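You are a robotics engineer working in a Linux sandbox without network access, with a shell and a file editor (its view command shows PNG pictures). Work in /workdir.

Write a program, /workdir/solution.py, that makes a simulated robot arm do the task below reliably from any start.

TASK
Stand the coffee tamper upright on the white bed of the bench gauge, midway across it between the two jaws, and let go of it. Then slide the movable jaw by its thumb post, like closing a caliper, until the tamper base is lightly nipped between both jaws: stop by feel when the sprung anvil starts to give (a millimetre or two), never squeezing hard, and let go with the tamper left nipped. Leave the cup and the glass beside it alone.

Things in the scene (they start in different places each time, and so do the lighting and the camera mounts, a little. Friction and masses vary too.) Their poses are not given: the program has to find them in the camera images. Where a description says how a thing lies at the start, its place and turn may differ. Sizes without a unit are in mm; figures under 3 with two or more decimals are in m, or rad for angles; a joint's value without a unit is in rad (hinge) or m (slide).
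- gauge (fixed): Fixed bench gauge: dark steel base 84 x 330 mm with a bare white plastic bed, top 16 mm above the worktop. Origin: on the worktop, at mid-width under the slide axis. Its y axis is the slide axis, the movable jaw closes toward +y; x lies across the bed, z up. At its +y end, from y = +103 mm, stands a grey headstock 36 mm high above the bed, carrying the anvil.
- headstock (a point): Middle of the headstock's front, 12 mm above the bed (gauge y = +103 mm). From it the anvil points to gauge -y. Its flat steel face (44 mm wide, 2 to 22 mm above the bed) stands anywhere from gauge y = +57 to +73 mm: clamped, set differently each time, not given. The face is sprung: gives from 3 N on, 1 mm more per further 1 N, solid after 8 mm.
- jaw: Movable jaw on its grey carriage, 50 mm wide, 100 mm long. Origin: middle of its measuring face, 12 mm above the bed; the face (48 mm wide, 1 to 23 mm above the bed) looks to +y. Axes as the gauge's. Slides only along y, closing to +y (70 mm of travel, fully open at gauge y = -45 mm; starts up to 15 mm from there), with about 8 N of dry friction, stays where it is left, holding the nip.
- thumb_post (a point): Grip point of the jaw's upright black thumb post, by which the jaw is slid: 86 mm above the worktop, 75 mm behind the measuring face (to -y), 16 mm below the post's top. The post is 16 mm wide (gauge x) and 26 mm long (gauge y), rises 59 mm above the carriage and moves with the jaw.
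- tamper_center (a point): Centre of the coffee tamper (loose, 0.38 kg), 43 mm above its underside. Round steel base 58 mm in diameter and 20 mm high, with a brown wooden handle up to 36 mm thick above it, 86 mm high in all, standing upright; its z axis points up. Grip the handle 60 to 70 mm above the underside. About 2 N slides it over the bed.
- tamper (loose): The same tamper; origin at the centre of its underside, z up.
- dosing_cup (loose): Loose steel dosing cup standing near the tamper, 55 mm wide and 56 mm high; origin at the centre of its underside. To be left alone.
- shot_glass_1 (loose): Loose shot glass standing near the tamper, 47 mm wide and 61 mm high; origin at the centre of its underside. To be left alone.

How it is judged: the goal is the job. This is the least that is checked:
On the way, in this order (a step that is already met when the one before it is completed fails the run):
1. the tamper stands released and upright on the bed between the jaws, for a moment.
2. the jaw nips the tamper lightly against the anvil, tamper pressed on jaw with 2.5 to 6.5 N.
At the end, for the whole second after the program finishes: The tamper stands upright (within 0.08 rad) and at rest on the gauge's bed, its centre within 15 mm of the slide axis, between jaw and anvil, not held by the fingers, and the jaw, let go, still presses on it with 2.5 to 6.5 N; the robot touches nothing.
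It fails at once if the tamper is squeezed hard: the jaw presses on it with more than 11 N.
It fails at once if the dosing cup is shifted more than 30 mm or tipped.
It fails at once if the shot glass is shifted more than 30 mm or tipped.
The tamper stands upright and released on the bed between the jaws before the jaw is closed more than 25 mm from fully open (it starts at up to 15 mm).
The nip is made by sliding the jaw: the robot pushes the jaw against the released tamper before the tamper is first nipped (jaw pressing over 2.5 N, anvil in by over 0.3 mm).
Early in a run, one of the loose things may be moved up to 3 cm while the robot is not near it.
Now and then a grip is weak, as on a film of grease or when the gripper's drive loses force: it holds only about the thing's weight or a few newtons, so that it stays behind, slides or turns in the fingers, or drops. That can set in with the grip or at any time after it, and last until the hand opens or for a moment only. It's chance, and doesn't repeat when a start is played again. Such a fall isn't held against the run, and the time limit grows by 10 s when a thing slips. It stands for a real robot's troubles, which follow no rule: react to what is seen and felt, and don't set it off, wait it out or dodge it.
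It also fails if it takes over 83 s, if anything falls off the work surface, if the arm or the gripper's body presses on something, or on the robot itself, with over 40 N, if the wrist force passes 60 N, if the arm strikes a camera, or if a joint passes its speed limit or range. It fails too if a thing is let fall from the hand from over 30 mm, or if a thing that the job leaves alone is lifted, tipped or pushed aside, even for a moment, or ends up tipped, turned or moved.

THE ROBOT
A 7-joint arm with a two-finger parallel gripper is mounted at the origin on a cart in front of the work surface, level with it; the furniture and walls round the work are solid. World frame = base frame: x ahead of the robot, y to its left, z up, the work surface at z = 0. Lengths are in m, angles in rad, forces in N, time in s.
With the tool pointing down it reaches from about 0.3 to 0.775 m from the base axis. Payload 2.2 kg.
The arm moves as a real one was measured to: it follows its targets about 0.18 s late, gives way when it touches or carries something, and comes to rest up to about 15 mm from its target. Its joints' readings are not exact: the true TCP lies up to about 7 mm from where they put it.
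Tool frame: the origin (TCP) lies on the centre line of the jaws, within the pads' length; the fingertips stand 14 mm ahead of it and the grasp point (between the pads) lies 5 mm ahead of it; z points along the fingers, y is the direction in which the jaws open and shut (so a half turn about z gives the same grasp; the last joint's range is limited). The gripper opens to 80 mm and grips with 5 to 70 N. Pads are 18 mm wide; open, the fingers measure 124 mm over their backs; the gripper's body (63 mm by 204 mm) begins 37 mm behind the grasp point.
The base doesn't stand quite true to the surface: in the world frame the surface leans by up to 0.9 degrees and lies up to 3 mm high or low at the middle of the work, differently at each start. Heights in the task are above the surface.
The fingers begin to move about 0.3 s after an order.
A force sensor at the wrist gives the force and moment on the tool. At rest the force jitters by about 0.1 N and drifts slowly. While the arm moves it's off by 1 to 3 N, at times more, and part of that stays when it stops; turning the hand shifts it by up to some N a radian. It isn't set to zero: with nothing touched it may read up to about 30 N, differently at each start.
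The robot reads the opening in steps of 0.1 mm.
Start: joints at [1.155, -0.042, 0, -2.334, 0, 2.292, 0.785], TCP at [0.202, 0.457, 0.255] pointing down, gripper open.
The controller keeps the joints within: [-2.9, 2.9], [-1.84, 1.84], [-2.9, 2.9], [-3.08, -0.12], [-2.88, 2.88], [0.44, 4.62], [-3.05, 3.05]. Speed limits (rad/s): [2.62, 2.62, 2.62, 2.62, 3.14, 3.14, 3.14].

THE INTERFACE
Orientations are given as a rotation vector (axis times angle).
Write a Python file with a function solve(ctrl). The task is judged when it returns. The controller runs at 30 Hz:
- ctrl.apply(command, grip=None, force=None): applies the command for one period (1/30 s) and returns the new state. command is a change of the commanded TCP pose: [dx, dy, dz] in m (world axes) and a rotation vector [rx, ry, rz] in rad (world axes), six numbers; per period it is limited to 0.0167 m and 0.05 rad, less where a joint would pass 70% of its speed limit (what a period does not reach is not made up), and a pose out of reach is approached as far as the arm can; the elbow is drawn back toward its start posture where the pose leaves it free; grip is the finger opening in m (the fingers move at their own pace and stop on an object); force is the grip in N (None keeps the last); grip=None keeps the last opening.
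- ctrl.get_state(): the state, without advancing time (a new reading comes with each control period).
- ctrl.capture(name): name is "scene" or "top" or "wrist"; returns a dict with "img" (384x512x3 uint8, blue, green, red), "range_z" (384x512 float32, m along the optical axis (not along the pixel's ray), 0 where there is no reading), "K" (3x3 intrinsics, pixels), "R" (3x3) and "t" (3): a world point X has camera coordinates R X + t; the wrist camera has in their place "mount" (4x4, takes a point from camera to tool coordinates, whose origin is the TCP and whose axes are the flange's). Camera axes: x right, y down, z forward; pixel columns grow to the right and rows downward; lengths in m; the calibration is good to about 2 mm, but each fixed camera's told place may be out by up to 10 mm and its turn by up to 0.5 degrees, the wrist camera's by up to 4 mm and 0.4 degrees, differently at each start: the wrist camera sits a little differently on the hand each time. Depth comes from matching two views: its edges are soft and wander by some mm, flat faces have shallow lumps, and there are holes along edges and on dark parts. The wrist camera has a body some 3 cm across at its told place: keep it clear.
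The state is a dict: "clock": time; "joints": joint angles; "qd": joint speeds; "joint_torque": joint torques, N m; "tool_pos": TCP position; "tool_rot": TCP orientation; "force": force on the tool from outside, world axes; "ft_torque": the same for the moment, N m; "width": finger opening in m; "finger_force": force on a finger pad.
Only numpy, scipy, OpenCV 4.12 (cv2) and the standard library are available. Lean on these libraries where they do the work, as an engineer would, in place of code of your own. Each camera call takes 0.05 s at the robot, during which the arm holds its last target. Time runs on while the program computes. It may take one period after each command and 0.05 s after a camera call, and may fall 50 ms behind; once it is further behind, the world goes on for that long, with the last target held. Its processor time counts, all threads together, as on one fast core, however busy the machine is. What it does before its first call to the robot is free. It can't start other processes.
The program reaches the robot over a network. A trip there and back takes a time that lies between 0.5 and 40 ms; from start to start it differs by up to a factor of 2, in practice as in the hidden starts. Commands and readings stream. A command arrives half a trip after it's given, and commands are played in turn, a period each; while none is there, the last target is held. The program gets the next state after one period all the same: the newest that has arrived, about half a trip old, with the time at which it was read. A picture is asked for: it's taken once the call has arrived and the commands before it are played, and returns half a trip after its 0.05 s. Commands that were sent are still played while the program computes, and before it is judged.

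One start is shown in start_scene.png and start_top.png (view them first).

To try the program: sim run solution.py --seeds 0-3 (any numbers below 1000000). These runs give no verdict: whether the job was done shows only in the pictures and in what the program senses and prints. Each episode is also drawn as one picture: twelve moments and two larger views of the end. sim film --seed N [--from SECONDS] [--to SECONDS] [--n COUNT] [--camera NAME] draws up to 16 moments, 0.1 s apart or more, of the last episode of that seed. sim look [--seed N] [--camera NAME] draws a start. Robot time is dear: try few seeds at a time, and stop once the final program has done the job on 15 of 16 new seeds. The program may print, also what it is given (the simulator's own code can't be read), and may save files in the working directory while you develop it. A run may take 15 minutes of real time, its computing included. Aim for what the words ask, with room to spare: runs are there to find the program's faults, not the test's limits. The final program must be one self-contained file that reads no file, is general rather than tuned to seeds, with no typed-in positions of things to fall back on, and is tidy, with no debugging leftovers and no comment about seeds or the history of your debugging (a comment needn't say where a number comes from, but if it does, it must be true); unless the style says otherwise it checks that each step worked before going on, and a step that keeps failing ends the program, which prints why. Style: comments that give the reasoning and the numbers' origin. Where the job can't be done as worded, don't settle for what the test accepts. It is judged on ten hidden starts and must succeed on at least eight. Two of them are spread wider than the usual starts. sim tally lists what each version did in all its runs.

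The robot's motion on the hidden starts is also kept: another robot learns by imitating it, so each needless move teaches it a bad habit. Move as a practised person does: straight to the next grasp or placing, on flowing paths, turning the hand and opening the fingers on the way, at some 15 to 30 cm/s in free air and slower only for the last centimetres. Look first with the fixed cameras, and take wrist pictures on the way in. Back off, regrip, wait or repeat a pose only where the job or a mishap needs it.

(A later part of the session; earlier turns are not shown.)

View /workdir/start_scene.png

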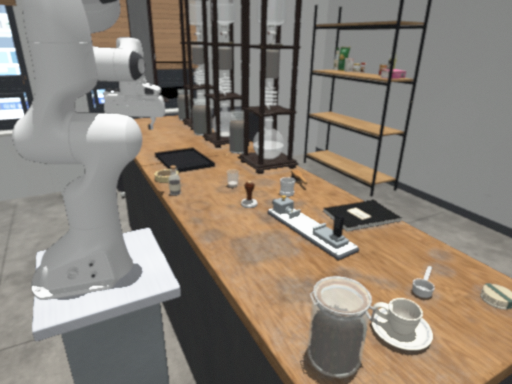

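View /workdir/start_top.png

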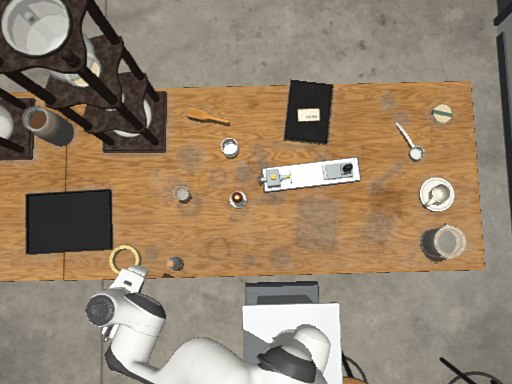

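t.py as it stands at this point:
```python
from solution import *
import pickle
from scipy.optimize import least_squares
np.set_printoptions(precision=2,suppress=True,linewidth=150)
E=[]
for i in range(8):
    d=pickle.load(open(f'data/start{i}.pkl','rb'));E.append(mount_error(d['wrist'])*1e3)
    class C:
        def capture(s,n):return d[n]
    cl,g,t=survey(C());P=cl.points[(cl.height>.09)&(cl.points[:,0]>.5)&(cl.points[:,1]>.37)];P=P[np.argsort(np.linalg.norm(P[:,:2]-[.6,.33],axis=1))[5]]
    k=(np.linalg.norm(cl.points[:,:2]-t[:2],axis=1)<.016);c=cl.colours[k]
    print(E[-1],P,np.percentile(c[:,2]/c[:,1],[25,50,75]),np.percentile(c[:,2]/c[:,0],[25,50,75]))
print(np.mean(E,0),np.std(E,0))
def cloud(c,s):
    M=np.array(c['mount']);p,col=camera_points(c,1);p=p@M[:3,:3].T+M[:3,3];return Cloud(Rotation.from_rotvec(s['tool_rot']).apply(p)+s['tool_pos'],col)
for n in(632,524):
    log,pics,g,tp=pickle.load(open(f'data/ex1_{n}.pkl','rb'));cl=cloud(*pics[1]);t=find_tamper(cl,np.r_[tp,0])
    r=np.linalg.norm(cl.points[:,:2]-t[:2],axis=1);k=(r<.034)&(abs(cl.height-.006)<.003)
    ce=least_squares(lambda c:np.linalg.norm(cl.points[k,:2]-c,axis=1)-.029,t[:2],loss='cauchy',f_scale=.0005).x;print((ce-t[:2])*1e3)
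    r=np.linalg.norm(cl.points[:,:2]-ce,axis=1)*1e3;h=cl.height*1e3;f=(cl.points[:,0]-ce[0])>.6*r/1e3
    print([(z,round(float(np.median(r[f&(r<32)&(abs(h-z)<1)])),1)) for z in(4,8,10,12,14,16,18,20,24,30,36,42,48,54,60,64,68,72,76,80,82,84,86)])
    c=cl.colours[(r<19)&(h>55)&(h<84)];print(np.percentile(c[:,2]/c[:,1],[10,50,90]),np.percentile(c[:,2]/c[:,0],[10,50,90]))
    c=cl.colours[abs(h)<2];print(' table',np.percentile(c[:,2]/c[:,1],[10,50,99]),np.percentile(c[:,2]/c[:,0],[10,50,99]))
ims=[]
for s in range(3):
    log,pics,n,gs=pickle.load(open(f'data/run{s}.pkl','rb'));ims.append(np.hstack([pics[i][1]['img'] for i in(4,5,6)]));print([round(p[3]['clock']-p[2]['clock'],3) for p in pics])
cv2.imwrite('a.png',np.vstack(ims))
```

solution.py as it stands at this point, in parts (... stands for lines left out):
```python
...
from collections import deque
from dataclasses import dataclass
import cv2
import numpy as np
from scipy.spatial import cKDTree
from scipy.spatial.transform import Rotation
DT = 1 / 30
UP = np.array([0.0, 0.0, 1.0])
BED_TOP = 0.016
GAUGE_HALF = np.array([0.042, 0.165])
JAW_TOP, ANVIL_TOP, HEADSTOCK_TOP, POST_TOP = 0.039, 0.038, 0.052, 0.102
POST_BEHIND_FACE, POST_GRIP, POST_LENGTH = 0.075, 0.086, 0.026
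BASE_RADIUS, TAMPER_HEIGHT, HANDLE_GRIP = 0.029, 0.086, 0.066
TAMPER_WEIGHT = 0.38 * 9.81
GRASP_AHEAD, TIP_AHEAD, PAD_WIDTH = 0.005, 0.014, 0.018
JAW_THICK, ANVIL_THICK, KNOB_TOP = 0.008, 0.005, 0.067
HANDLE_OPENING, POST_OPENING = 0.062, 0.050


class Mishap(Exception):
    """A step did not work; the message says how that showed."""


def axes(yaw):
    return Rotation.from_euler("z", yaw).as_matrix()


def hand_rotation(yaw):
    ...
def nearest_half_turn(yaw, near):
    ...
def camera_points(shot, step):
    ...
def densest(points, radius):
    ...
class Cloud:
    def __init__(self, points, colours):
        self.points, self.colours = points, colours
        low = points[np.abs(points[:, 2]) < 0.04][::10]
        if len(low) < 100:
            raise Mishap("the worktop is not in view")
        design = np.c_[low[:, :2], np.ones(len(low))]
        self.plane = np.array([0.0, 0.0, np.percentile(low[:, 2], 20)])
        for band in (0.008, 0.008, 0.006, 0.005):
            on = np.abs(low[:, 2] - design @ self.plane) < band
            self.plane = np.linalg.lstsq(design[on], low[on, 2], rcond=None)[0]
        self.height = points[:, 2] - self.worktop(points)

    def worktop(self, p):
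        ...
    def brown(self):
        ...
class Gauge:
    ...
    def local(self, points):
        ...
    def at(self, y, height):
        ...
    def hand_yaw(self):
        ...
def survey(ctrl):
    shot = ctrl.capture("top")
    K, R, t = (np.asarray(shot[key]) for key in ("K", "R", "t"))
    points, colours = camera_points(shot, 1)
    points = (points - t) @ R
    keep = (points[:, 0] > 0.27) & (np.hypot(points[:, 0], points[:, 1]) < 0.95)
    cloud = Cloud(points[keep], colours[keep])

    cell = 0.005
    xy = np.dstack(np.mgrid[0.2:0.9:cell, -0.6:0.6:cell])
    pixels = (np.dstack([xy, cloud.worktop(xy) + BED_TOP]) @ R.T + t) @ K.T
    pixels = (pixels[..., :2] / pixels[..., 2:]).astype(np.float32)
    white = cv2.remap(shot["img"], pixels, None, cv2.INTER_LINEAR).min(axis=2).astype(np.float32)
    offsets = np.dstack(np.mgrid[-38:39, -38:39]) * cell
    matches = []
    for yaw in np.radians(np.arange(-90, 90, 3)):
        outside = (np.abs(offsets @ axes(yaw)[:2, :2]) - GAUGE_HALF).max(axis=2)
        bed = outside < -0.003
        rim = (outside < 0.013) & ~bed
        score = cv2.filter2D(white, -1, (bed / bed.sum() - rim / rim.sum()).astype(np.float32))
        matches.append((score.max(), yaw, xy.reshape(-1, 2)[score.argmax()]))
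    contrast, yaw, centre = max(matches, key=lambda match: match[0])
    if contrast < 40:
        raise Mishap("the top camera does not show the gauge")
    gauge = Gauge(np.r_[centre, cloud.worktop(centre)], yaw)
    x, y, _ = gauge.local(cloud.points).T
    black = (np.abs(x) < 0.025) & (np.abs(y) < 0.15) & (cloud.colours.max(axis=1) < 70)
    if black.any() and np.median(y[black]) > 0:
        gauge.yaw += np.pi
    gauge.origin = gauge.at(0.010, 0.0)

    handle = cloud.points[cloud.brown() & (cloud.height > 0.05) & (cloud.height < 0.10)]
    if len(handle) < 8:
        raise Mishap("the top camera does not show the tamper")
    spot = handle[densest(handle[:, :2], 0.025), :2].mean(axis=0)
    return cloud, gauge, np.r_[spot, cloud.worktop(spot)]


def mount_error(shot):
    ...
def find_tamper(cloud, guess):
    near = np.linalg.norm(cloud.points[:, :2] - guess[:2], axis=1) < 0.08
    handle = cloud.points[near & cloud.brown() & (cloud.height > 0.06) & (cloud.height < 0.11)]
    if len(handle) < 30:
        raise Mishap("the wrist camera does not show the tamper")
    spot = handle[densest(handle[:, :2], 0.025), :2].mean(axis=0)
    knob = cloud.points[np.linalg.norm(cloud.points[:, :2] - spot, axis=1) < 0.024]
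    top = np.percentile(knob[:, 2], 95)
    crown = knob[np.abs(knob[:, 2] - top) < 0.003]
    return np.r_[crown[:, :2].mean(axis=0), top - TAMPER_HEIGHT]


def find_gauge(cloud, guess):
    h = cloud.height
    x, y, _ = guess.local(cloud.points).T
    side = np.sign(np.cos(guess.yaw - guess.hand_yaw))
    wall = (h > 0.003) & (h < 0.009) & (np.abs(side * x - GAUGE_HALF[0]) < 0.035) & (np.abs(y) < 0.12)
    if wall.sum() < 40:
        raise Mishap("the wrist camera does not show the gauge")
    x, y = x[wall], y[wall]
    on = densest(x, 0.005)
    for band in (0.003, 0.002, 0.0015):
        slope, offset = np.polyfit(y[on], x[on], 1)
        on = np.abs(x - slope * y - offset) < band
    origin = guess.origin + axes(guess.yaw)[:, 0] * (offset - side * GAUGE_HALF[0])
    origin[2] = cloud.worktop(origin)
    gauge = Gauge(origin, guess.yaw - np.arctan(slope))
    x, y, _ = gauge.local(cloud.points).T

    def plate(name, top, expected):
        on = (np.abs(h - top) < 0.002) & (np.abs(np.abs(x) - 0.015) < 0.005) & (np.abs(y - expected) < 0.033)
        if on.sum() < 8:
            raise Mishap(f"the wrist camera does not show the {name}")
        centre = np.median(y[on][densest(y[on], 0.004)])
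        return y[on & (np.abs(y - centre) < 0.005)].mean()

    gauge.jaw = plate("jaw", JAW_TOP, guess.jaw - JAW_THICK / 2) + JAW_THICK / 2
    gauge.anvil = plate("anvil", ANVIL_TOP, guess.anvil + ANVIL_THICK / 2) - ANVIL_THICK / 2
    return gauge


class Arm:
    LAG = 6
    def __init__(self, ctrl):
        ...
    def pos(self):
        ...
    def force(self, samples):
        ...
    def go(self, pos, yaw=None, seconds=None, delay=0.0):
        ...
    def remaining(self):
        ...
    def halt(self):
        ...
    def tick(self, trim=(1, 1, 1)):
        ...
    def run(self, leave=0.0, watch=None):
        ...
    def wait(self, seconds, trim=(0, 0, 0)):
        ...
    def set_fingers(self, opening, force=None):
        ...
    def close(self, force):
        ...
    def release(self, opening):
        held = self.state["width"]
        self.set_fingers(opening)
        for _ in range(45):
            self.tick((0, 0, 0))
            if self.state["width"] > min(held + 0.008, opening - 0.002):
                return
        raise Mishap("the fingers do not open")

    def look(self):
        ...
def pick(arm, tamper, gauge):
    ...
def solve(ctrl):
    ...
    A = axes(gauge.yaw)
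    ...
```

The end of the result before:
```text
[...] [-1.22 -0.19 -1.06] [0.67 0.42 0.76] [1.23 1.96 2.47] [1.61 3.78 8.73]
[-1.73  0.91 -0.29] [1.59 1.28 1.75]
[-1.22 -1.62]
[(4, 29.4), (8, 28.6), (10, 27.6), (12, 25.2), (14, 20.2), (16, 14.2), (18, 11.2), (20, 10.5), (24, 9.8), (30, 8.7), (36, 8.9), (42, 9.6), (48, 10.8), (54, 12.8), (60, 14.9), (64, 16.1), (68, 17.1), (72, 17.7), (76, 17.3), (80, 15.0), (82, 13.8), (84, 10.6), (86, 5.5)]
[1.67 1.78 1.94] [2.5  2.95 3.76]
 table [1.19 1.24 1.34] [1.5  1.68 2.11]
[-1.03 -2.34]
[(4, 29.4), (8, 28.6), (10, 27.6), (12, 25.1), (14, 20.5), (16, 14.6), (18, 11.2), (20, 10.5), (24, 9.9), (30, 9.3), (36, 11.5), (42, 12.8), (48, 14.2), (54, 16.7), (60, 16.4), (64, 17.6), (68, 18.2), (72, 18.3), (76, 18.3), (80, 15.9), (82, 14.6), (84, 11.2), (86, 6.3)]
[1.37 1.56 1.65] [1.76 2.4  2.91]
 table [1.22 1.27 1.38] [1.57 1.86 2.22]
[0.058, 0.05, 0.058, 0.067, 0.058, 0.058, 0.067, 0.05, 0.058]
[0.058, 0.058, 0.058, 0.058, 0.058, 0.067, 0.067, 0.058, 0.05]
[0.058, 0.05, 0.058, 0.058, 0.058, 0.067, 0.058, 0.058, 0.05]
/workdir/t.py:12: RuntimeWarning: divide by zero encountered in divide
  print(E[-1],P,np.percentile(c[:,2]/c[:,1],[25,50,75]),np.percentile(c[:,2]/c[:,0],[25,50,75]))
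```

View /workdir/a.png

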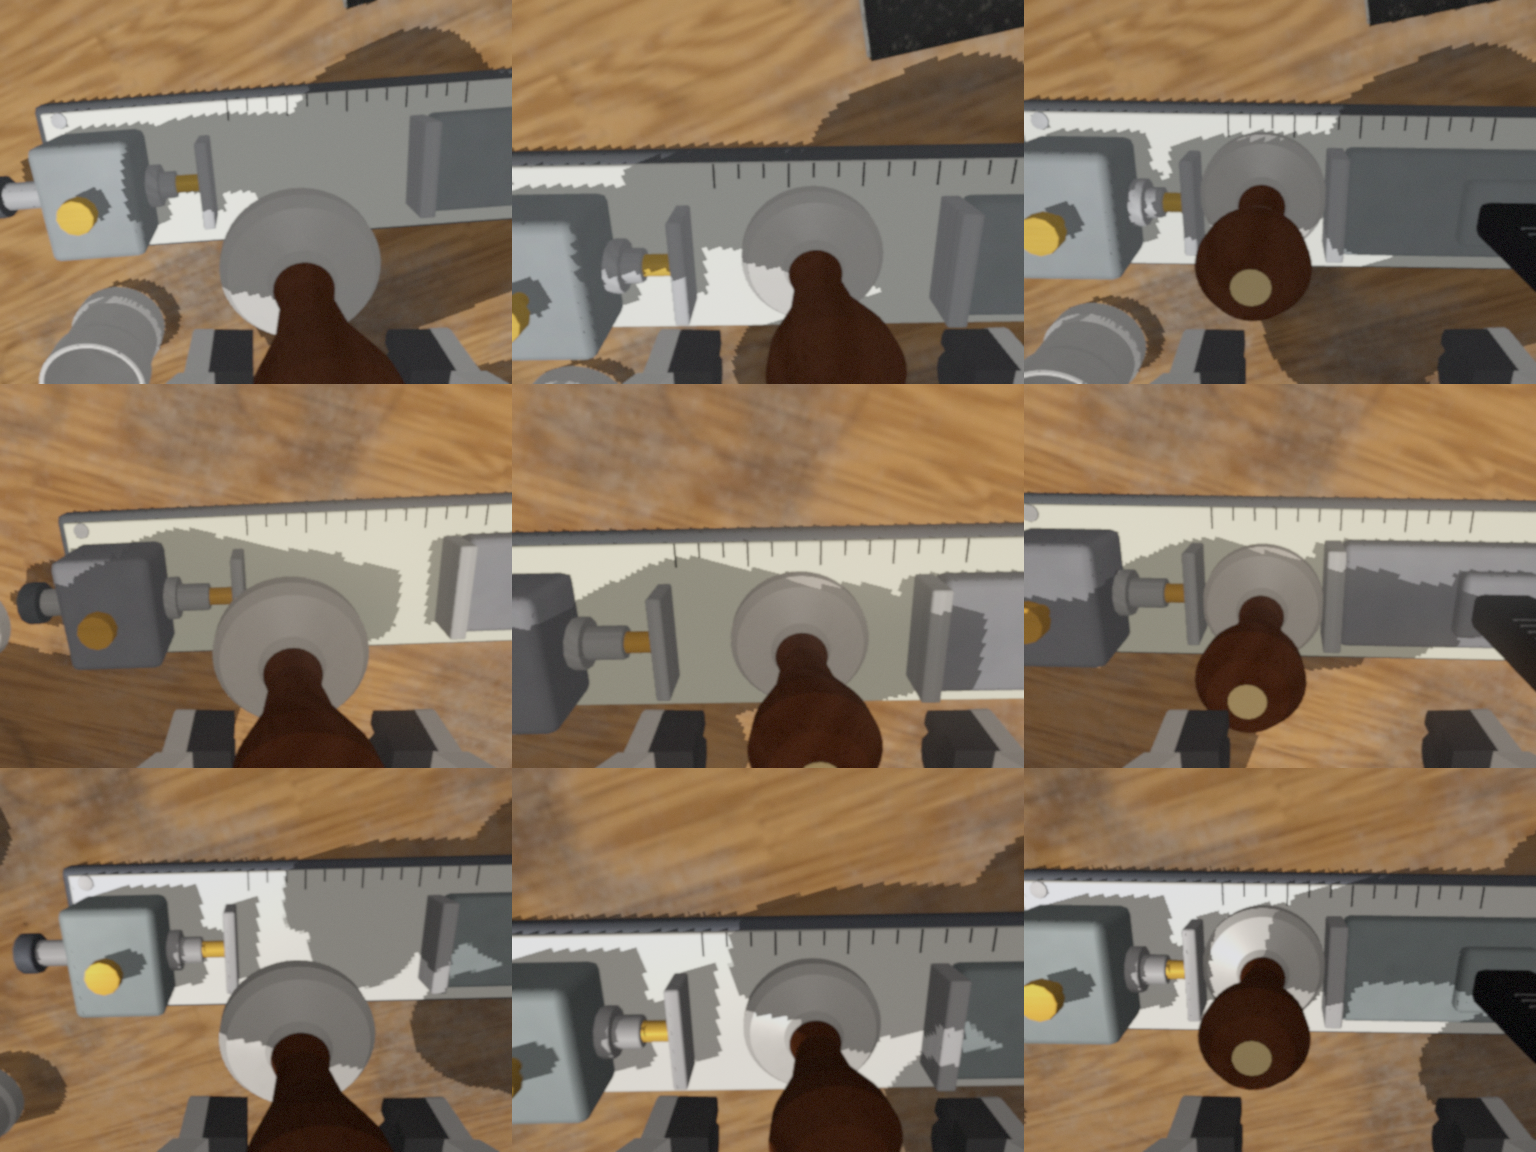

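```bash
cd /workdir; cat > solution.py <<'E'
"""Stand the coffee tamper on the bench gauge and nip it lightly with the sliding jaw.

The top camera gives rough places (2 to 3 cm); wrist pictures taken on the way in refine them.
Setting the tamper down and stopping the jaw are done by feel. Each step is checked and, after
a mishap, tried again; a step that keeps failing ends the program, which prints why.

Units are m, rad, N and s. "Height" is always above the worktop.
"""
from collections import deque
from dataclasses import dataclass

import cv2
import numpy as np
from scipy.ndimage import map_coordinates
from scipy.optimize import least_squares
from scipy.spatial import cKDTree
from scipy.spatial.transform import Rotation

DT = 1 / 30
UP = np.array([0.0, 0.0, 1.0])

# From the task description.
BED_TOP = 0.016
GAUGE_HALF = np.array([0.042, 0.165])
JAW_TOP, ANVIL_TOP, HEADSTOCK_TOP, POST_TOP = 0.039, 0.038, 0.052, 0.102
HEADSTOCK_Y = 0.103
JAW_RANGE, JAW_START, ANVIL_RANGE = (-0.045, 0.025), (-0.045, -0.030), (0.057, 0.073)
POST_BEHIND_FACE, POST_GRIP, POST_LENGTH = 0.075, 0.086, 0.026
ANVIL_PRELOAD = 3.0
BASE_RADIUS, TAMPER_HEIGHT, HANDLE_GRIP = 0.029, 0.086, 0.066
TAMPER_WEIGHT = 0.38 * 9.81
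GRASP_AHEAD, TIP_AHEAD = 0.005, 0.014

# Measured in wrist depth pictures.
JAW_THICK, ANVIL_THICK = 0.008, 0.005
CLAMP_TOP = 0.067                    # brass knob on the headstock: higher than cup and glass
KNOB_CENTRE = 0.072                  # thickest place of the handle, above the underside
PAD_SIDE, PAD_BACK = 0.0075, -0.004  # tool x and z at which the pads' edges show on average
TAMPER_OUTLINE = np.array([          # (radius, height) in mm
    (29, 0), (29, 8), (26, 12), (14, 16), (11, 18), (9, 30), (9, 38), (11, 48),
    (15, 60), (17, 67), (18, 72), (17, 77), (14, 82), (10, 85), (0, 86)], np.int32)

# Choices.
HANDLE_OPENING, POST_OPENING = 0.060, 0.054  # 12 to 14 mm of room on either side
CARRY_GRIP = 40.0                    # ten times the tamper's weight
PIVOT_GRIP = 10.0                    # holds the knob but lets the heavy base swing under it
POST_FORCE = 25.0                    # the push on one finger, about 14 N, must not open the hand
NIP_TRAVEL = 0.0017                  # of the hand, from the anvil's first give: some is lost in
                                     # flex, which leaves the anvil about 1.5 mm in
OVER_POST = POST_TOP + TIP_AHEAD + 0.018  # TCP height that clears post and placed tamper
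TRIES = 4


class Mishap(Exception):
    """A step did not work; the message says how that showed."""


def axes(yaw):
    return Rotation.from_euler("z", yaw).as_matrix()


def flat_distance(points, spot):
    return np.linalg.norm(points[..., :2] - spot[:2], axis=-1)


def thin(points, most):
    return points[:: len(points) // most + 1]


def densest(points, radius):
    """Mask of the most populous ball of this radius among the points (or numbers)."""
    points = points.reshape(len(points), -1)
    centres = thin(points, 200)
    counts = cKDTree(centres).query_ball_point(centres, radius, return_length=True)
    return np.linalg.norm(points - centres[counts.argmax()], axis=1) <= radius


# ---------------------------------------------------------------------------- perception

def camera_points(shot, step):
    """Every step-th pixel that has a depth, as camera coordinates and colours."""
    depth = shot["range_z"]
    v, u = step * np.array(np.nonzero(depth[::step, ::step] > 0))
    rays = np.c_[u, v, np.ones(len(u))] @ np.linalg.inv(shot["K"]).T
    return rays * depth[v, u, None], shot["img"][v, u].astype(np.float32)


class Cloud:
    """World points of one picture. The worktop is fitted in that same picture, so that
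    heights are free of its lean and of the camera's placing error."""

    def __init__(self, points, colours):
        self.points, self.colours = points, colours
        low = thin(points[np.abs(points[:, 2]) < 0.04], 3000)
        if len(low) < 100:
            raise Mishap("the worktop is not in view")
        design = np.c_[low[:, :2], np.ones(len(low))]
        # Start low and keep the band under half the bed's height: the bed is a plane too.
        self.plane = np.array([0.0, 0.0, np.percentile(low[:, 2], 20)])
        for band in (0.007, 0.007, 0.006, 0.005):
            on = np.abs(low[:, 2] - design @ self.plane) < band
            self.plane = np.linalg.lstsq(design[on], low[on, 2], rcond=None)[0]
        self.height = points[:, 2] - self.worktop(points)

    def worktop(self, place):
        return place[..., :2] @ self.plane[:2] + self.plane[2]

    def brown(self):
        """Red over green measures under 1.4 on the worktop, mostly over 1.5 on the handle."""
        blue, green, red = self.colours.T
        return (red > 1.45 * green) & (red > 1.9 * blue) & (red > 25)


@dataclass
class Gauge:
    origin: np.ndarray
    yaw: float
    jaw: float = None    # gauge y of the two measuring faces, None where not seen
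    anvil: float = None

    def local(self, points):
        return (points - self.origin) @ axes(self.yaw)

    def at(self, y, height):
        """World point over the slide axis."""
        return self.origin + axes(self.yaw) @ [0.0, y, height]

    @property
    def hand_yaw(self):
        """Fingers opening along the slide, camera on the far side: the long side of the
        picture then shows both jaws, and the post is pushed by the face of a pad."""
        return (self.yaw + np.pi / 2) % np.pi - np.pi / 2

    @property
    def middle(self):
        """Middle of the gap. A face not seen yet counts at the middle of its stated range,
        which is at most 8 mm off where the tamper has at least 14 mm on either side."""
        jaw = np.mean(JAW_START) if self.jaw is None else self.jaw
        anvil = np.mean(ANVIL_RANGE) if self.anvil is None else self.anvil
        return (jaw + anvil) / 2


def outline_distances():
    """Distance to the tamper's outline on a 1 mm grid; row = height + 50 mm, column = radius."""
    sheet = np.ones((190, 80), np.uint8)
    cv2.polylines(sheet, [TAMPER_OUTLINE + np.int32([0, 50])], False, 0)
    return cv2.distanceTransform(sheet, cv2.DIST_L2, cv2.DIST_MASK_PRECISE).astype(float) / 1000


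OUTLINE_DISTANCES = outline_distances()


@dataclass
class Tamper:
    base: np.ndarray     # centre of the underside
    axis: np.ndarray     # unit vector from there to the knob

    @property
    def knob(self):
        return self.base + KNOB_CENTRE * self.axis

    @property
    def tilt(self):
        return np.arccos(np.clip(self.axis[2], -1, 1))

    def distance(self, points):
        """Distance of each point from the tamper's surface."""
        offset = points - self.base
        along = offset @ self.axis
        radius = np.linalg.norm(offset - along[:, None] * self.axis, axis=1)
        cells = [1000 * along + 50, 1000 * radius]
        return map_coordinates(OUTLINE_DISTANCES, cells, order=1, mode="nearest")


def survey(ctrl):
    """From the top camera: rough gauge, rough tamper and the points of all tall things."""
    shot = ctrl.capture("top")
    K, R, t = (np.asarray(shot[key]) for key in ("K", "R", "t"))
    points, colours = camera_points(shot, 1)
    points = (points - t) @ R
    # Keep what lies about within reach, without the cart and the robot's own hand.
    hand = ctrl.get_state()["tool_pos"]
    own = (flat_distance(points, hand) < 0.16) & (points[:, 2] > hand[2] - 0.1)
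    keep = (points[:, 0] > 0.27) & (flat_distance(points, np.zeros(2)) < 0.95) & ~own
    cloud = Cloud(points[keep], colours[keep])

    # The gauge: in a plan view at bed level, the rectangle of its size that is whitest
    # against its surroundings. Depth is too rough from up there to show a 16 mm step well.
    cell = 0.005
    xy = np.dstack(np.mgrid[0.2:0.9:cell, -0.6:0.6:cell])
    pixels = (np.dstack([xy, cloud.worktop(xy) + BED_TOP]) @ R.T + t) @ K.T
    pixels = (pixels[..., :2] / pixels[..., 2:]).astype(np.float32)
    white = cv2.remap(shot["img"], pixels, None, cv2.INTER_LINEAR).min(axis=2).astype(np.float32)
    offsets = np.dstack(np.mgrid[-38:39, -38:39]) * cell
    matches = []
    for yaw in np.radians(np.arange(-90, 90, 3)):
        outside = (np.abs(offsets @ axes(yaw)[:2, :2]) - GAUGE_HALF).max(axis=2)
        bed = outside < -0.003
        rim = (outside < 0.013) & ~bed
        score = cv2.filter2D(white, -1, (bed / bed.sum() - rim / rim.sum()).astype(np.float32))
        matches.append((score.max(), yaw, xy.reshape(-1, 2)[score.argmax()]))
    contrast, yaw, centre = max(matches, key=lambda match: match[0])
    if contrast < 40:  # grey levels; the gauge gives about 110
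        raise Mishap("the top camera does not show the gauge")
    # z = 0 is nearer the truth than this camera's reading of the worktop.
    gauge = Gauge(np.r_[centre, 0.0], yaw)
    x, y, _ = gauge.local(cloud.points).T
    black = (np.abs(x) < 0.02) & (np.abs(y) < 0.14) & (cloud.colours.max(axis=1) < 70)
    if black.sum() > 5 and np.median(y[black]) > 0:  # the black post marks the -y end
        gauge.yaw += np.pi

    handle = cloud.points[cloud.brown() & (cloud.height > 0.05) & (cloud.height < 0.10)]
    if len(handle) < 8:
        raise Mishap("the top camera does not show the tamper")
    spot = handle[densest(handle[:, :2], 0.025), :2].mean(axis=0)
    tall = (cloud.height > 0.07) & (flat_distance(cloud.points, spot) > 0.04)
    return gauge, Tamper(np.r_[spot, 0.0], UP), cloud.points[tall]


def mount_error(shot):
    """Shift of the wrist camera's points in the tool frame, read off the open finger pads."""
    mount = np.asarray(shot["mount"])
    points = camera_points(shot, 1)[0] @ mount[:3, :3].T + mount[:3, 3]
    x, y, z = points[(points[:, 2] < 0.012) & (np.abs(points[:, 0]) < 0.02)].T
    side = np.median(x[densest(x, 0.001)])
    inner = x < side - 0.007
    left, right = np.median(y[inner & (y < 0)]), np.median(y[inner & (y > 0)])
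    back = np.percentile(z[np.abs(y - left + 0.004) < 0.002], 15)
    # The mount is stated to be good to 4 mm.
    return np.clip([side - PAD_SIDE, (left + right) / 2, back - PAD_BACK], -0.004, 0.004)


def fit_tamper(cloud, guess):
    """Refine a pose that is good to about 1 cm by fitting the tamper's shape to the points."""
    points = cloud.points[(flat_distance(cloud.points, guess.knob) < 0.1) & (cloud.height > 0.003)]
    points = thin(points, 4000)
    clear_of_support = (points - guess.base) @ guess.axis > 0.003
    points = thin(points[(guess.distance(points) < 0.012) & clear_of_support], 400)
    if len(points) < 40:
        raise Mishap("the wrist camera does not show the tamper where it should be")
    across = np.linalg.svd(guess.axis[None])[2][1:]

    def posed(change):
        axis = guess.axis + change[3:] @ across / KNOB_CENTRE
        return Tamper(guess.base + change[:3], axis / np.linalg.norm(axis))

    fit = least_squares(lambda change: posed(change).distance(points), np.zeros(5),
                        loss="cauchy", f_scale=0.0015, x_scale=0.005, ftol=1e-3, max_nfev=25)
    if np.median(fit.fun) > 0.002:
        raise Mishap("what the wrist camera shows does not have the tamper's shape")
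    return posed(fit.x)


def find_tamper(cloud, spot, radius):
    """The tamper near a spot, whether standing, leaning or lying: its knob is the highest
    part of the brown handle, and its axis the direction that explains the most points."""
    brown = cloud.brown() & (cloud.height > 0.012) & (cloud.height < 0.17)
    handle = cloud.points[brown & (flat_distance(cloud.points, spot) < radius)]
    directions = [UP] + [
        np.array([np.sin(tilt) * np.cos(turn), np.sin(tilt) * np.sin(turn), np.cos(tilt)])
        for tilt in np.radians([20, 40, 60, 80, 100]) for turn in np.radians(np.arange(0, 360, 20))]
    for _ in range(3):  # other things may be brown too: try the largest patches in turn
        if len(handle) < 30:
            break
        patch = densest(handle, 0.035)
        top = np.percentile(handle[patch, 2], 97)
        crown = handle[patch & (handle[:, 2] > top - 0.005)]
        knob = np.r_[crown[:, :2].mean(axis=0), top - (TAMPER_HEIGHT - KNOB_CENTRE)]
        around = (flat_distance(cloud.points, knob) < 0.085) & (cloud.height > 0.004)
        points = thin(cloud.points[around], 700)
        guess = min((Tamper(knob - KNOB_CENTRE * axis, axis) for axis in directions),
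                    key=lambda pose: np.minimum(pose.distance(points), 0.005).sum())
        try:
            return fit_tamper(cloud, guess)
        except Mishap:
            handle = handle[~patch]
    raise Mishap("the wrist camera does not show the tamper")


def find_gauge(cloud, guess):
    """The gauge and its two faces in a wrist picture from above the gap."""
    height = cloud.height
    x, y, _ = guess.local(cloud.points).T
    # Slide axis: a line through the base's long wall on the camera's side. Walls that face
    # the camera come out sharp; the far edges are smeared.
    wall_x = GAUGE_HALF[0] * np.sign(np.cos(guess.yaw - guess.hand_yaw))
    wall = (np.abs(height - 0.006) < 0.003) & (np.abs(x - wall_x) < 0.035) & (np.abs(y) < 0.12)
    if wall.sum() < 40:
        raise Mishap("the wrist camera does not show the gauge")
    x, y = x[wall], y[wall]
    on = densest(x, 0.005)
    for band in (0.003, 0.002, 0.0015):
        slope, offset = np.polyfit(y[on], x[on], 1)
        on = np.abs(x - slope * y - offset) < band
    gauge = Gauge(guess.origin + axes(guess.yaw)[:, 0] * (offset - wall_x),
                  guess.yaw - np.arctan(slope))

    # Along the slide: the front edge of the headstock's top, if that is in the picture.
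    x, y, _ = gauge.local(cloud.points).T
    block = ((np.abs(height - HEADSTOCK_TOP) < 0.002) & (np.abs(x) < 0.022) & ~cloud.brown()
             & (np.abs(y - HEADSTOCK_Y - 0.02) < 0.06))
    if block.sum() > 300:
        shift = np.percentile(y[block], 3) - HEADSTOCK_Y
        gauge.origin, y = gauge.at(shift, 0.0), y - shift
    gauge.origin[2] = cloud.worktop(gauge.origin)

    def face(top, span, to_face):
        # The middle of a plate's narrow top is not shifted by the soft edges. Only the strip
        # 11 to 20 mm off the axis is used: it misses the anvil's stem and the handle's neck.
        on = ((np.abs(height - top) < 0.002) & (np.abs(np.abs(x) - 0.0155) < 0.0045)
              & (y + to_face > span[0] - 0.006) & (y + to_face < span[1] + 0.008))
        along = y[on] + to_face
        if len(along) == 0:
            return None
        along = along[np.abs(along - np.median(along[densest(along, 0.004)])) < 0.005]
        return along.mean() if len(along) >= 20 else None

    gauge.jaw = face(JAW_TOP, JAW_RANGE, JAW_THICK / 2)
    gauge.anvil = face(ANVIL_TOP, ANVIL_RANGE, -ANVIL_THICK / 2)
    return gauge


# -------------------------------------------------------------------------------- motion

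class Arm:
    """The hand, pointing down, moved by minimum-jerk strokes in (x, y, z, yaw). Strokes that
    overlap in time add up, which rounds corners and lets a picture correct a move under way.
    Joint friction leaves the arm some mm off its target; a slow integral (trim) takes that out."""

    def __init__(self, ctrl):
        self.ctrl = ctrl
        self.mount_error = mount_error(ctrl.capture("wrist"))
        self.state = ctrl.get_state()
        self.sent_pos, self.sent_turn = self.pos, Rotation.from_rotvec(self.state["tool_rot"])
        tool_x = self.sent_turn.apply([1, 0, 0])
        self.goal = np.r_[self.pos, np.arctan2(tool_x[1], tool_x[0])]
        self.strokes = []
        self.path = deque([self.goal.copy()] * 9, maxlen=9)
        self.forces = deque([self.state["force"]] * 30, maxlen=30)
        self.trim = np.zeros(3)
        self.time = 0.0
        self.fingers = {}

    @property
    def pos(self):
        return np.array(self.state["tool_pos"])

    @property
    def width(self):
        return self.state["width"]

    def force(self, samples):
        return np.mean(list(self.forces)[-samples:], axis=0)

    def go(self, pos, yaw=None, seconds=None, delay=0.0):
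        """Add a stroke from the present goal to a new one; returns how long it takes."""
        goal = np.r_[pos, self.goal[3] if yaw is None else yaw]
        change = goal - self.goal
        if seconds is None:  # on average 19 cm/s and 0.7 rad/s; short strokes take it gently
            way = np.linalg.norm(change[:3])
            seconds = max(0.3, 2.8 * np.sqrt(way), way / 0.19, abs(change[3]) / 0.7)
        self.strokes.append((self.time + delay, seconds, change))
        self.goal = goal
        return seconds

    def remaining(self):
        return max((start + seconds - self.time for start, seconds, _ in self.strokes), default=0)

    def halt(self, take_back=0):
        """Drop all strokes. Taking back the last periods' travel stops the lagging arm sooner."""
        self.goal, self.strokes = self.path[-1 - take_back].copy(), []

    def tick(self, trim=True):
        """One control period. trim (one flag, or one per axis) must be off in contact."""
        self.time += DT
        self.strokes = [stroke for stroke in self.strokes if stroke[0] + stroke[1] > self.time]
        pose = self.goal.copy()
        for start, seconds, change in self.strokes:
            u = max(0.0, (self.time - start) / seconds)
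            pose -= change * (1 - u**3 * (10 - 15 * u + 6 * u**2))
        self.path.append(pose)
        due = np.mean(list(self.path)[:4], axis=0)[:3]  # the arm runs about six periods late
        error = np.clip(due - self.pos, -0.006, 0.006)
        self.trim = np.clip(self.trim + 2.5 * DT * error * trim, -0.02, 0.02)
        shift = pose[:3] + self.trim - self.sent_pos
        twist = (Rotation.from_euler("xz", [np.pi, pose[3]]) * self.sent_turn.inv()).as_rotvec()
        # Stay just inside the controller's limits per period, so that nothing sent is lost.
        shift *= 0.016 / max(0.016, np.linalg.norm(shift))
        twist *= 0.049 / max(0.049, np.linalg.norm(twist))
        self.state = self.ctrl.apply(np.r_[shift, twist], **self.fingers)
        self.sent_pos = self.sent_pos + shift
        self.sent_turn = Rotation.from_rotvec(twist) * self.sent_turn
        self.forces.append(self.state["force"])

    def run(self, leave=0.0, until=lambda: False):
        """Play the strokes until only `leave` seconds of them are left, or until() holds."""
        while self.remaining() > leave and not until():
            self.tick()

    def set_fingers(self, opening, force=None):
        self.fingers = {"grip": opening, "force": force}

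    def close(self, force):
        """Close the fingers until they stand still; returns their opening."""
        self.set_fingers(0.0, force)
        start, widths = self.width, deque(maxlen=4)
        for _ in range(60):
            self.tick(trim=self.width > start - 0.003)
            widths.append(self.width)
            if widths[0] < start - 0.003 and np.ptp(widths) < 0.0003:
                break
        return self.width

    def release(self, opening):
        """Open the fingers until they are 4 mm clear on either side. The arm is a soft spring
        (about 0.45 N/mm sideways), so its target first returns to where the hand really is:
        otherwise the hand would jump as it lets go."""
        wound_up = np.linalg.norm(self.goal[:3] - self.pos) > 0.01
        self.go(self.pos - self.trim, seconds=0.45 if wound_up else 0.2)
        while self.remaining() > 0.2:  # the fingers' own delay covers the rest
            self.tick(trim=False)
        clear = min(self.width + 0.008, opening - 0.002)
        self.set_fingers(opening)
        for _ in range(60):
            self.tick(trim=False)
            if self.width > clear and not self.strokes:
                return
        raise Mishap("the fingers do not open")

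    def look(self):
        """A wrist picture as a Cloud, without the fingers."""
        before = self.state
        shot = self.ctrl.capture("wrist")
        self.state = after = self.ctrl.get_state()
        # The hand may be moving: use its pose at the start of the camera's 0.05 s.
        share = np.clip(0.05 / max(after["clock"] - before["clock"], 0.001), 0, 1)
        weights = [share, 1 - share]
        pos = np.average([before["tool_pos"], after["tool_pos"]], axis=0, weights=weights)
        turn = Rotation.from_rotvec([before["tool_rot"], after["tool_rot"]]).mean(weights)
        mount = np.asarray(shot["mount"])
        points, colours = camera_points(shot, 2)
        points = points @ mount[:3, :3].T + mount[:3, 3] - self.mount_error
        x, y, z = points.T
        finger = (z < 0.03) & (np.abs(x) < 0.02) & (np.abs(y) > self.width / 2 - 0.003)
        return Cloud(points[~finger] @ turn.as_matrix().T + pos, colours[~finger])


def roomiest_yaw(tcp, yaws, wanted, obstacles):
    """The yaw nearest the wanted one that keeps the open hand at tcp clear of the obstacles,
    which are pairs of points and the margin to keep from them."""
    # Boxes that reach upward without end: centre x, half x, half y, underside above the TCP.
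    parts = [(0.0, 0.010, HANDLE_OPENING / 2 + 0.017, -TIP_AHEAD),  # fingers
             (0.0, 0.032, 0.102, 0.032),                            # gripper body
             (0.069, 0.020, 0.030, 0.060)]                          # wrist camera
    cost = np.abs(yaws - wanted)
    for points, margin in obstacles:
        near = (flat_distance(points, tcp) < 0.15) & (points[:, 2] > tcp[2] - TIP_AHEAD - margin)
        points = thin(points[near], 500) - tcp
        if len(points) < 4:
            continue
        cos, sin = np.cos(yaws)[:, None], np.sin(yaws)[:, None]
        x, y = cos * points[:, 0] + sin * points[:, 1], cos * points[:, 1] - sin * points[:, 0]
        for centre, half_x, half_y, underside in parts:
            gap = np.maximum(np.abs(x - centre) - half_x, np.abs(y) - half_y)
            gap = np.maximum(gap, underside - points[:, 2])
            gap = np.partition(gap, 3, axis=1)[:, 3]    # the nearest three may be strays
            cost += np.maximum(margin - gap, 0) / 0.004  # 4 mm of margin is worth a radian
    return yaws[cost.argmin()]


# ------------------------------------------------------------------------------- the job

class Job:
    def __init__(self, ctrl):
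        self.gauge, self.tamper, self.tall_things = survey(ctrl)
        self.arm = Arm(ctrl)

    def grasp_pose(self, cloud=None):
        """TCP and yaw for taking the tamper from above."""
        tamper = self.tamper
        wanted = self.gauge.hand_yaw if cloud is None else self.arm.goal[3]
        if tamper.tilt < 0.3:
            grasp = tamper.base + HANDLE_GRIP * tamper.axis
            yaws = self.gauge.hand_yaw + np.radians(np.arange(-90, 91, 5))
        else:  # toppled: pinch the knob across the handle, so that it can swing upright
            grasp = tamper.knob
            heading = np.arctan2(tamper.axis[1], tamper.axis[0])
            yaws = (heading + np.pi / 2) % np.pi - np.pi / 2 + np.radians(np.arange(-15, 16, 5))
        tcp = grasp + GRASP_AHEAD * UP
        obstacles = [(self.tall_things, 0.025)]  # the top camera's error
        if cloud is not None:
            others = thin(cloud.points[cloud.height > 0.008], 6000)
            # Smeared edges trail from the handle down to the base: they are no obstacle.
            others = others[(tamper.distance(others) > 0.006) & (flat_distance(others, tcp) > 0.035)]
            obstacles.append((others, 0.008))
        return tcp, roomiest_yaw(tcp, yaws, wanted, obstacles)

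    def pick(self):
        """Swoop down on the handle, correcting the aim twice on the way, and grip it."""
        arm = self.arm
        arm.set_fingers(HANDLE_OPENING, CARRY_GRIP)
        tcp, yaw = self.grasp_pose()
        seconds = arm.go(tcp + 0.12 * UP, yaw)
        arm.go(tcp, seconds=1.6, delay=max(0.0, seconds - 0.6))
        # The tamper may have been moved meanwhile, so the last picture is taken late, yet
        # high enough to stop: the fingertips reach the knob's top 29 mm above the grasp.
        for above in (0.105, 0.07):
            arm.run(until=lambda: arm.pos[2] < tcp[2] + above and flat_distance(arm.pos, tcp) < 0.04)
            cloud = arm.look()
            self.tamper = find_tamper(cloud, self.tamper.knob, 0.08)
            tcp, yaw = self.grasp_pose(cloud)
            small = flat_distance(arm.goal, tcp) < above - 0.06 and abs(yaw - arm.goal[3]) < 0.2
            if small:
                arm.go(tcp, yaw)
            else:
                arm.halt()
                seconds = arm.go(tcp + 0.05 * UP, yaw)
                arm.go(tcp, seconds=0.8, delay=seconds - 0.25)
        arm.run(leave=0.1)  # the fingers' delay outlasts what is left of the descent
        width = arm.close(CARRY_GRIP if self.tamper.tilt < 0.3 else PIVOT_GRIP)
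        if not 0.028 < width < 0.042:
            raise Mishap(f"the fingers closed to {1000 * width:.0f} mm, not on the 36 mm handle")

    def carry_on(self, leave):
        """Play the strokes while the handle stays between the fingers."""
        def lost():
            return self.arm.width < 0.026

        self.arm.run(leave, until=lost)
        if lost():
            raise Mishap("the tamper slipped out of the fingers")

    def carry(self):
        """Lift the tamper over its neighbours and bring it down to just above the bed."""
        arm, gauge = self.arm, self.gauge
        start, end = arm.pos, gauge.at(gauge.middle, 0.0)
        toppled = self.tamper.tilt >= 0.3
        hang = GRASP_AHEAD + (KNOB_CENTRE if toppled else HANDLE_GRIP)
        route = cKDTree(np.linspace(start[:2], end[:2], 30))
        under = self.tall_things[route.query(self.tall_things[:, :2])[0] < BASE_RADIUS + 0.02]
        level = max(CLAMP_TOP, self.tamper.base[2], *under[:, 2]) + 0.022 + hang
        seconds = 1.8 if toppled else 0.9
        if toppled:  # raise the knob over the base, which then need not be dragged
            start = self.tamper.base
        arm.go(np.r_[start[:2], level], seconds=seconds)
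        self.carry_on(leave=0.45)
        arm.set_fingers(0.0, CARRY_GRIP)
        arm.go(np.r_[end[:2], level], gauge.hand_yaw)
        self.carry_on(leave=0.15)

        # One picture shows the gap and how the tamper hangs, so the camera's error cancels.
        cloud = arm.look()
        self.gauge = gauge = find_gauge(cloud, gauge)
        held = fit_tamper(cloud, Tamper(arm.pos - (hang + 0.004) * UP, UP))
        rim = BASE_RADIUS * np.sin(held.tilt)  # a tilted base touches with its rim first
        seat = gauge.at(gauge.middle, BED_TOP + rim) + arm.pos - held.base
        seconds = arm.go(np.r_[seat[:2], level], gauge.hand_yaw)
        arm.go(seat + 0.007 * UP, seconds=0.9, delay=max(0.0, seconds - 0.5))
        return seat

    def set_down(self, seat):
        """Creep down until the bed has taken the tamper's weight, and let go."""
        arm = self.arm
        self.carry_on(leave=0.25)
        carried = arm.force(30)[2]
        for _ in range(75):
            arm.goal[2] -= 0.018 * DT
            arm.tick(trim=(True, True, False))
            if arm.width < 0.026:
                raise Mishap("the tamper slipped out of the fingers")
            borne = arm.force(3)[2] - carried
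            # The reading is noisy in motion: away from the bed it takes more to count.
            if borne > TAMPER_WEIGHT * (0.8 if arm.pos[2] < seat[2] + 0.003 else 1.5):
                arm.halt()
                arm.release(POST_OPENING)
                return
        raise Mishap("the bed was not felt under the tamper")

    def inspect(self):
        """Measure both faces and check that the tamper stands upright between them."""
        cloud = self.arm.look()
        gauge = find_gauge(cloud, self.gauge)
        if gauge.jaw is None or gauge.anvil is None:
            raise Mishap("the wrist camera does not show both jaws")
        self.gauge = gauge
        self.tamper = fit_tamper(cloud, Tamper(gauge.at(gauge.middle, BED_TOP), UP))
        x, _, z = gauge.local(self.tamper.base)
        if abs(x) > 0.008 or abs(z - BED_TOP) > 0.004 or self.tamper.tilt > 0.1:
            raise Mishap("the tamper does not stand upright in the middle of the bed")

    def stand_tamper(self):
        arm = self.arm
        self.pick()
        self.set_down(self.carry())
        # Leave in an arc toward the post, and check the placing on the way up.
        gauge = self.gauge
        arm.go(np.r_[arm.pos[:2], gauge.origin[2] + OVER_POST], seconds=0.6)
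        if gauge.jaw is not None:
            arm.go(gauge.at(gauge.jaw - POST_BEHIND_FACE, OVER_POST), delay=0.35)
        arm.run(until=lambda: arm.pos[2] > gauge.origin[2] + POST_TOP + 0.005)
        self.inspect()

    def find_tamper_again(self):
        """After a mishap: let go (low down, if still holding on), rise and look for the tamper."""
        arm = self.arm
        arm.halt()
        if arm.fingers["grip"] == 0 and arm.width > 0.026:
            carried = arm.force(15)[2]
            while arm.force(3)[2] < carried + 1.5 * TAMPER_WEIGHT and arm.goal[2] > 0.02:
                arm.goal[2] -= 0.04 * DT
                arm.tick(trim=(True, True, False))
            arm.release(HANDLE_OPENING)
        arm.set_fingers(HANDLE_OPENING)
        spot = arm.pos
        for height in (0.19, 0.30):  # the second view is wider, in case it has rolled
            arm.go(np.r_[spot[:2], height])
            arm.run()
            last = None
            for _ in range(8):  # it may still be rocking or rolling: two pictures must agree
                for _ in range(5):
                    arm.tick()
                try:
                    self.tamper = find_tamper(arm.look(), spot, 0.3)
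                except Mishap:
                    continue
                if last is not None and np.linalg.norm(self.tamper.knob - last) < 0.003:
                    return
                last = self.tamper.knob
        raise Mishap("the tamper was not found at rest again")

    def grip_post(self):
        """Take the post; returns the force reading of the free hand."""
        arm, gauge = self.arm, self.gauge
        post = gauge.jaw - POST_BEHIND_FACE
        arm.go(gauge.at(post, OVER_POST), gauge.hand_yaw)
        arm.go(gauge.at(post, POST_GRIP + GRASP_AHEAD), seconds=0.7,
               delay=max(0.0, arm.remaining() - 0.3))
        arm.run(leave=0.05)
        free = arm.force(15)
        width = arm.close(POST_FORCE)
        if abs(width - POST_LENGTH) > 0.003:
            raise Mishap(f"the fingers closed to {1000 * width:.0f} mm, not on the 26 mm post")
        return free

    def slide(self, speed, free):
        """One period of sliding, yielding across the slide. Returns the push on the post and
        how far the jaw is past the place where the pictures put the first touch."""
        arm, gauge = self.arm, self.gauge
        across, _, up = (arm.force(3) - free) @ axes(gauge.yaw)
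        arm.goal[:3] += axes(gauge.yaw) @ [0.002 * across, speed, 0.0015 * up] * DT
        arm.tick(trim=False)
        push = -(arm.force(4) - free) @ axes(gauge.yaw)[:, 1]
        if abs(arm.width - POST_LENGTH) > 0.003:
            raise Mishap("the grip on the post gave way")
        if abs(push) > 19:  # 8 N of friction and 11 N on the tamper
            raise Mishap("the jaw does not slide")
        return push, gauge.local(arm.pos)[1] + POST_BEHIND_FACE + 2 * BASE_RADIUS - gauge.anvil

    def close_jaw(self, free):
        """Slide the jaw until the anvil gives.

        While jaw and tamper slide, the push is level. At the anvil the hand stalls and the push
        climbs by the 3 N preload; then both go on at 1 N per mm. So the rise over the sliding
        level (free of friction and sensor offset) marks the touch, and the hand's travel from
        there measures the give."""
        arm = self.arm
        push, past = self.slide(0.0, free)
        # Only on a repeat: the sliding level needs a run-up.
        if past > -0.008:
            while past > -0.008:
                push, past = self.slide(-0.025, free)
        start, sliding, level, touch = past, [], None, None
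        for _ in range(round(15 / DT)):
            if touch is None:
                if past > start + 0.0015:
                    sliding.append((past, push))
                behind = [force for place, force in sliding if 0.001 < past - place < 0.008]
                level = np.median(behind) if behind else None
            rise = 0.0 if level is None or past < -0.005 else push - level
            if rise < ANVIL_PRELOAD / 3:
                touch = None
            elif touch is None and rise > ANVIL_PRELOAD * 2 / 3:
                touch = past
            if touch is not None and (past - touch > NIP_TRAVEL or rise > ANVIL_PRELOAD + 3):
                arm.halt(take_back=4)
                return
            if touch is None and past > 0.006:
                raise Mishap("the anvil was not felt where the pictures show it")
            if push < 4:  # taking up the arm's spring: the jaw cannot move yet
                speed = 0.045
            else:         # slow down toward the touch; the arm's lag would carry it too far
                speed = np.clip(2.0 * (-past - 0.003), 0.007, 0.035)
            push, past = self.slide(speed, free)
        raise Mishap("the jaw did not reach the tamper")

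    def leave_post(self):
        """Let go of the post and withdraw to where the camera shows both jaws."""
        arm, gauge = self.arm, self.gauge
        arm.halt()
        arm.release(POST_OPENING)
        arm.go(np.r_[arm.pos[:2], gauge.origin[2] + OVER_POST + 0.02], seconds=0.8)
        arm.go(gauge.at(gauge.anvil - 0.085, OVER_POST + 0.02), delay=0.4)
        arm.run()
        self.inspect()

    def nip(self):
        self.close_jaw(self.grip_post())
        self.leave_post()
        # The pictures give the gap to about a millimetre: enough to see that the jaw stayed.
        if self.gauge.anvil - self.gauge.jaw > 2 * BASE_RADIUS + 0.001:
            raise Mishap("the jaw did not stay against the tamper")


def attempt(name, step, recover):
    for tried in range(1, TRIES + 1):
        try:
            if tried > 1:
                recover()
            step()
            return
        except Mishap as mishap:
            print(f"{name}, try {tried}: {mishap}")
    raise Mishap(f"{name} failed {TRIES} times")


def solve(ctrl):
    try:
        job = Job(ctrl)
        attempt("standing the tamper on the bed", job.stand_tamper, job.find_tamper_again)
        attempt("nipping the tamper", job.nip, job.leave_post)
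    except Mishap as mishap:
        print(f"Stopped: {mishap}")
    else:
        print("Done: the tamper stands nipped in the gauge.")
E
cat > t.py <<'E'
from solution import *
import pickle,time
np.set_printoptions(precision=4,suppress=True,linewidth=150)
class C:
    def capture(s,n):return d[n]
    def get_state(s):return d['state']
for i in range(8):
    d=pickle.load(open(f'data/start{i}.pkl','rb'));g,t,T=survey(C());print(g.origin,round(g.yaw,2),t.base,len(T))
for s in range(3):
    log,pics,n,gs=pickle.load(open(f'data/run{s}.pkl','rb'))
    d=dict(top=pics[0][1],wrist=pics[1][1],state=pics[0][2]);j=Job(C());print(j.grasp_pose(),j.gauge.yaw)
    for i in range(2,7):
        j.arm.state=pics[i][2];d=dict(wrist=pics[i][1],state=pics[i][3]);t0=time.process_time();c=j.arm.look()
        if i<4: t=j.tamper=find_tamper(c,j.tamper.knob,.08);j.arm.goal[3]=j.gauge.yaw;r=(t.base,t.tilt,j.grasp_pose(c))
        elif i==4: g=j.gauge=find_gauge(c,j.gauge);t=fit_tamper(c,Tamper(j.arm.pos-.075*UP,UP));r=(g,j.arm.pos-t.base,t.tilt)
        else: j.inspect();r=(j.gauge,j.gauge.local(j.tamper.base),j.tamper.tilt)
        print(i,round(time.process_time()-t0,3),*r)
E
OMP_NUM_THREADS=1 python t.py | sed 's/np.float64//g'
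```

```text
[0.635 0.03  0.   ] -0.37 [0.5824 0.3346 0.    ] 12209
[0.525 0.04  0.   ] 0.31 [0.6242 0.191  0.    ] 12013
[ 0.48  -0.035  0.   ] -0.26 [0.6075 0.2733 0.    ] 12406
[ 0.46  -0.035  0.   ] 0.05 [0.5893 0.3296 0.    ] 13013
[0.525 0.045 0.   ] -0.31 [0.4445 0.3206 0.    ] 12686
[0.62 0.04 0.  ] -0.16 [0.4702 0.3285 0.    ] 12332
[ 0.595 -0.095  0.   ] -0.1 [0.6541 0.1916 0.    ] 11683
[0.505 0.055 0.   ] -0.21 [0.419  0.2026 0.    ] 12429
(array([0.5824, 0.3335, 0.071 ]), (-0.36651914291880927)) -0.3665191429188092
2 0.024 [0.5797 0.3309 0.0082] 0.00887259722167806 (array([0.5792, 0.3306, 0.0792]), (-1.8500490071139895))
3 0.022 [0.5796 0.331  0.008 ] 0.007910846874319139 (array([0.5791, 0.3308, 0.079 ]), (-0.10471975511965986))
4 0.015 Gauge(origin=array([0.6341, 0.0316, 0.0058]), yaw=(-0.32525632674892446), jaw=(-0.03189037306294863), anvil=(0.06858780118270848)) [ 0.0042 -0.0047  0.0686] 0.012366092080161636
5 0.019 Gauge(origin=array([0.634 , 0.0318, 0.0131]), yaw=(-0.32389205461852794), jaw=(-0.0313689050454649), anvil=(0.06893921710924969)) [-0.      0.02    0.0158] 0.004533872206169462
6 0.018 Gauge(origin=array([0.6337, 0.0314, 0.0054]), yaw=(-0.32437853392186994), jaw=(0.014633190689324798), anvil=(0.07127530064665748)) [0.0021 0.0431 0.0161] 0.008459169573971043
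(array([0.6228, 0.1928, 0.071 ]), (0.3141592653589793)) 0.3141592653589793
2 0.023 [0.6615 0.1611 0.0023] 0.02138553754287028 (array([0.662 , 0.1624, 0.0733]), (0.3141592653589793))
3 0.023 [0.6608 0.1615 0.002 ] 0.019299081425871292 (array([0.6616, 0.1625, 0.073 ]), (0.3141592653589793))
4 0.015 Gauge(origin=array([0.5337, 0.0306, 0.0031]), yaw=(0.3277214896408082), jaw=(-0.039507110173238214), anvil=(0.06082728500801613)) [ 0.0011 -0.0005  0.0727] 0.04258230175386208
5 0.022 Gauge(origin=array([0.5339, 0.0302, 0.0096]), yaw=(0.32970208287286956), jaw=(-0.03802806930686269), anvil=(0.0617554788470653)) [-0.0029  0.009   0.0158] 0.01693008119926085
6 0.02 Gauge(origin=array([0.5329, 0.0301, 0.0024]), yaw=(0.330058372106176), jaw=(0.006581515261491594), anvil=(0.06293282369066351)) [-0.0068  0.0347  0.016 ] 0.018510499959862287
(array([0.6065, 0.2718, 0.071 ]), (-0.26179938779914935)) -0.2617993877991494
2 0.021 [0.6167 0.2712 0.0059] 0.018598238205115743 (array([0.6157, 0.2718, 0.0769]), (-1.5707963267948966))
3 0.024 [0.6164 0.2717 0.0057] 0.017800620320467187 (array([0.6154, 0.2723, 0.0767]), (0.8726646259971649))
4 0.015 Gauge(origin=array([ 0.4771, -0.0353,  0.0022]), yaw=(-0.27407691634772796), jaw=(-0.034259207791586414), anvil=(0.06540315899728062)) [ 0.0045 -0.0051  0.0704] 0.012892842879928767
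5 0.019 Gauge(origin=array([ 0.4772, -0.0345,  0.0094]), yaw=(-0.27336998568211873), jaw=(-0.03341070170253935), anvil=(0.0658125834717853)) [-0.0019  0.0147  0.0156] 0.00298132427482385
6 0.019 Gauge(origin=array([ 0.4765, -0.035 ,  0.0014]), yaw=(-0.2729408631388054), jaw=(0.011383005415971778), anvil=(0.06797874723290522)) [0.     0.0395 0.0156] 0.007144484834539303
```

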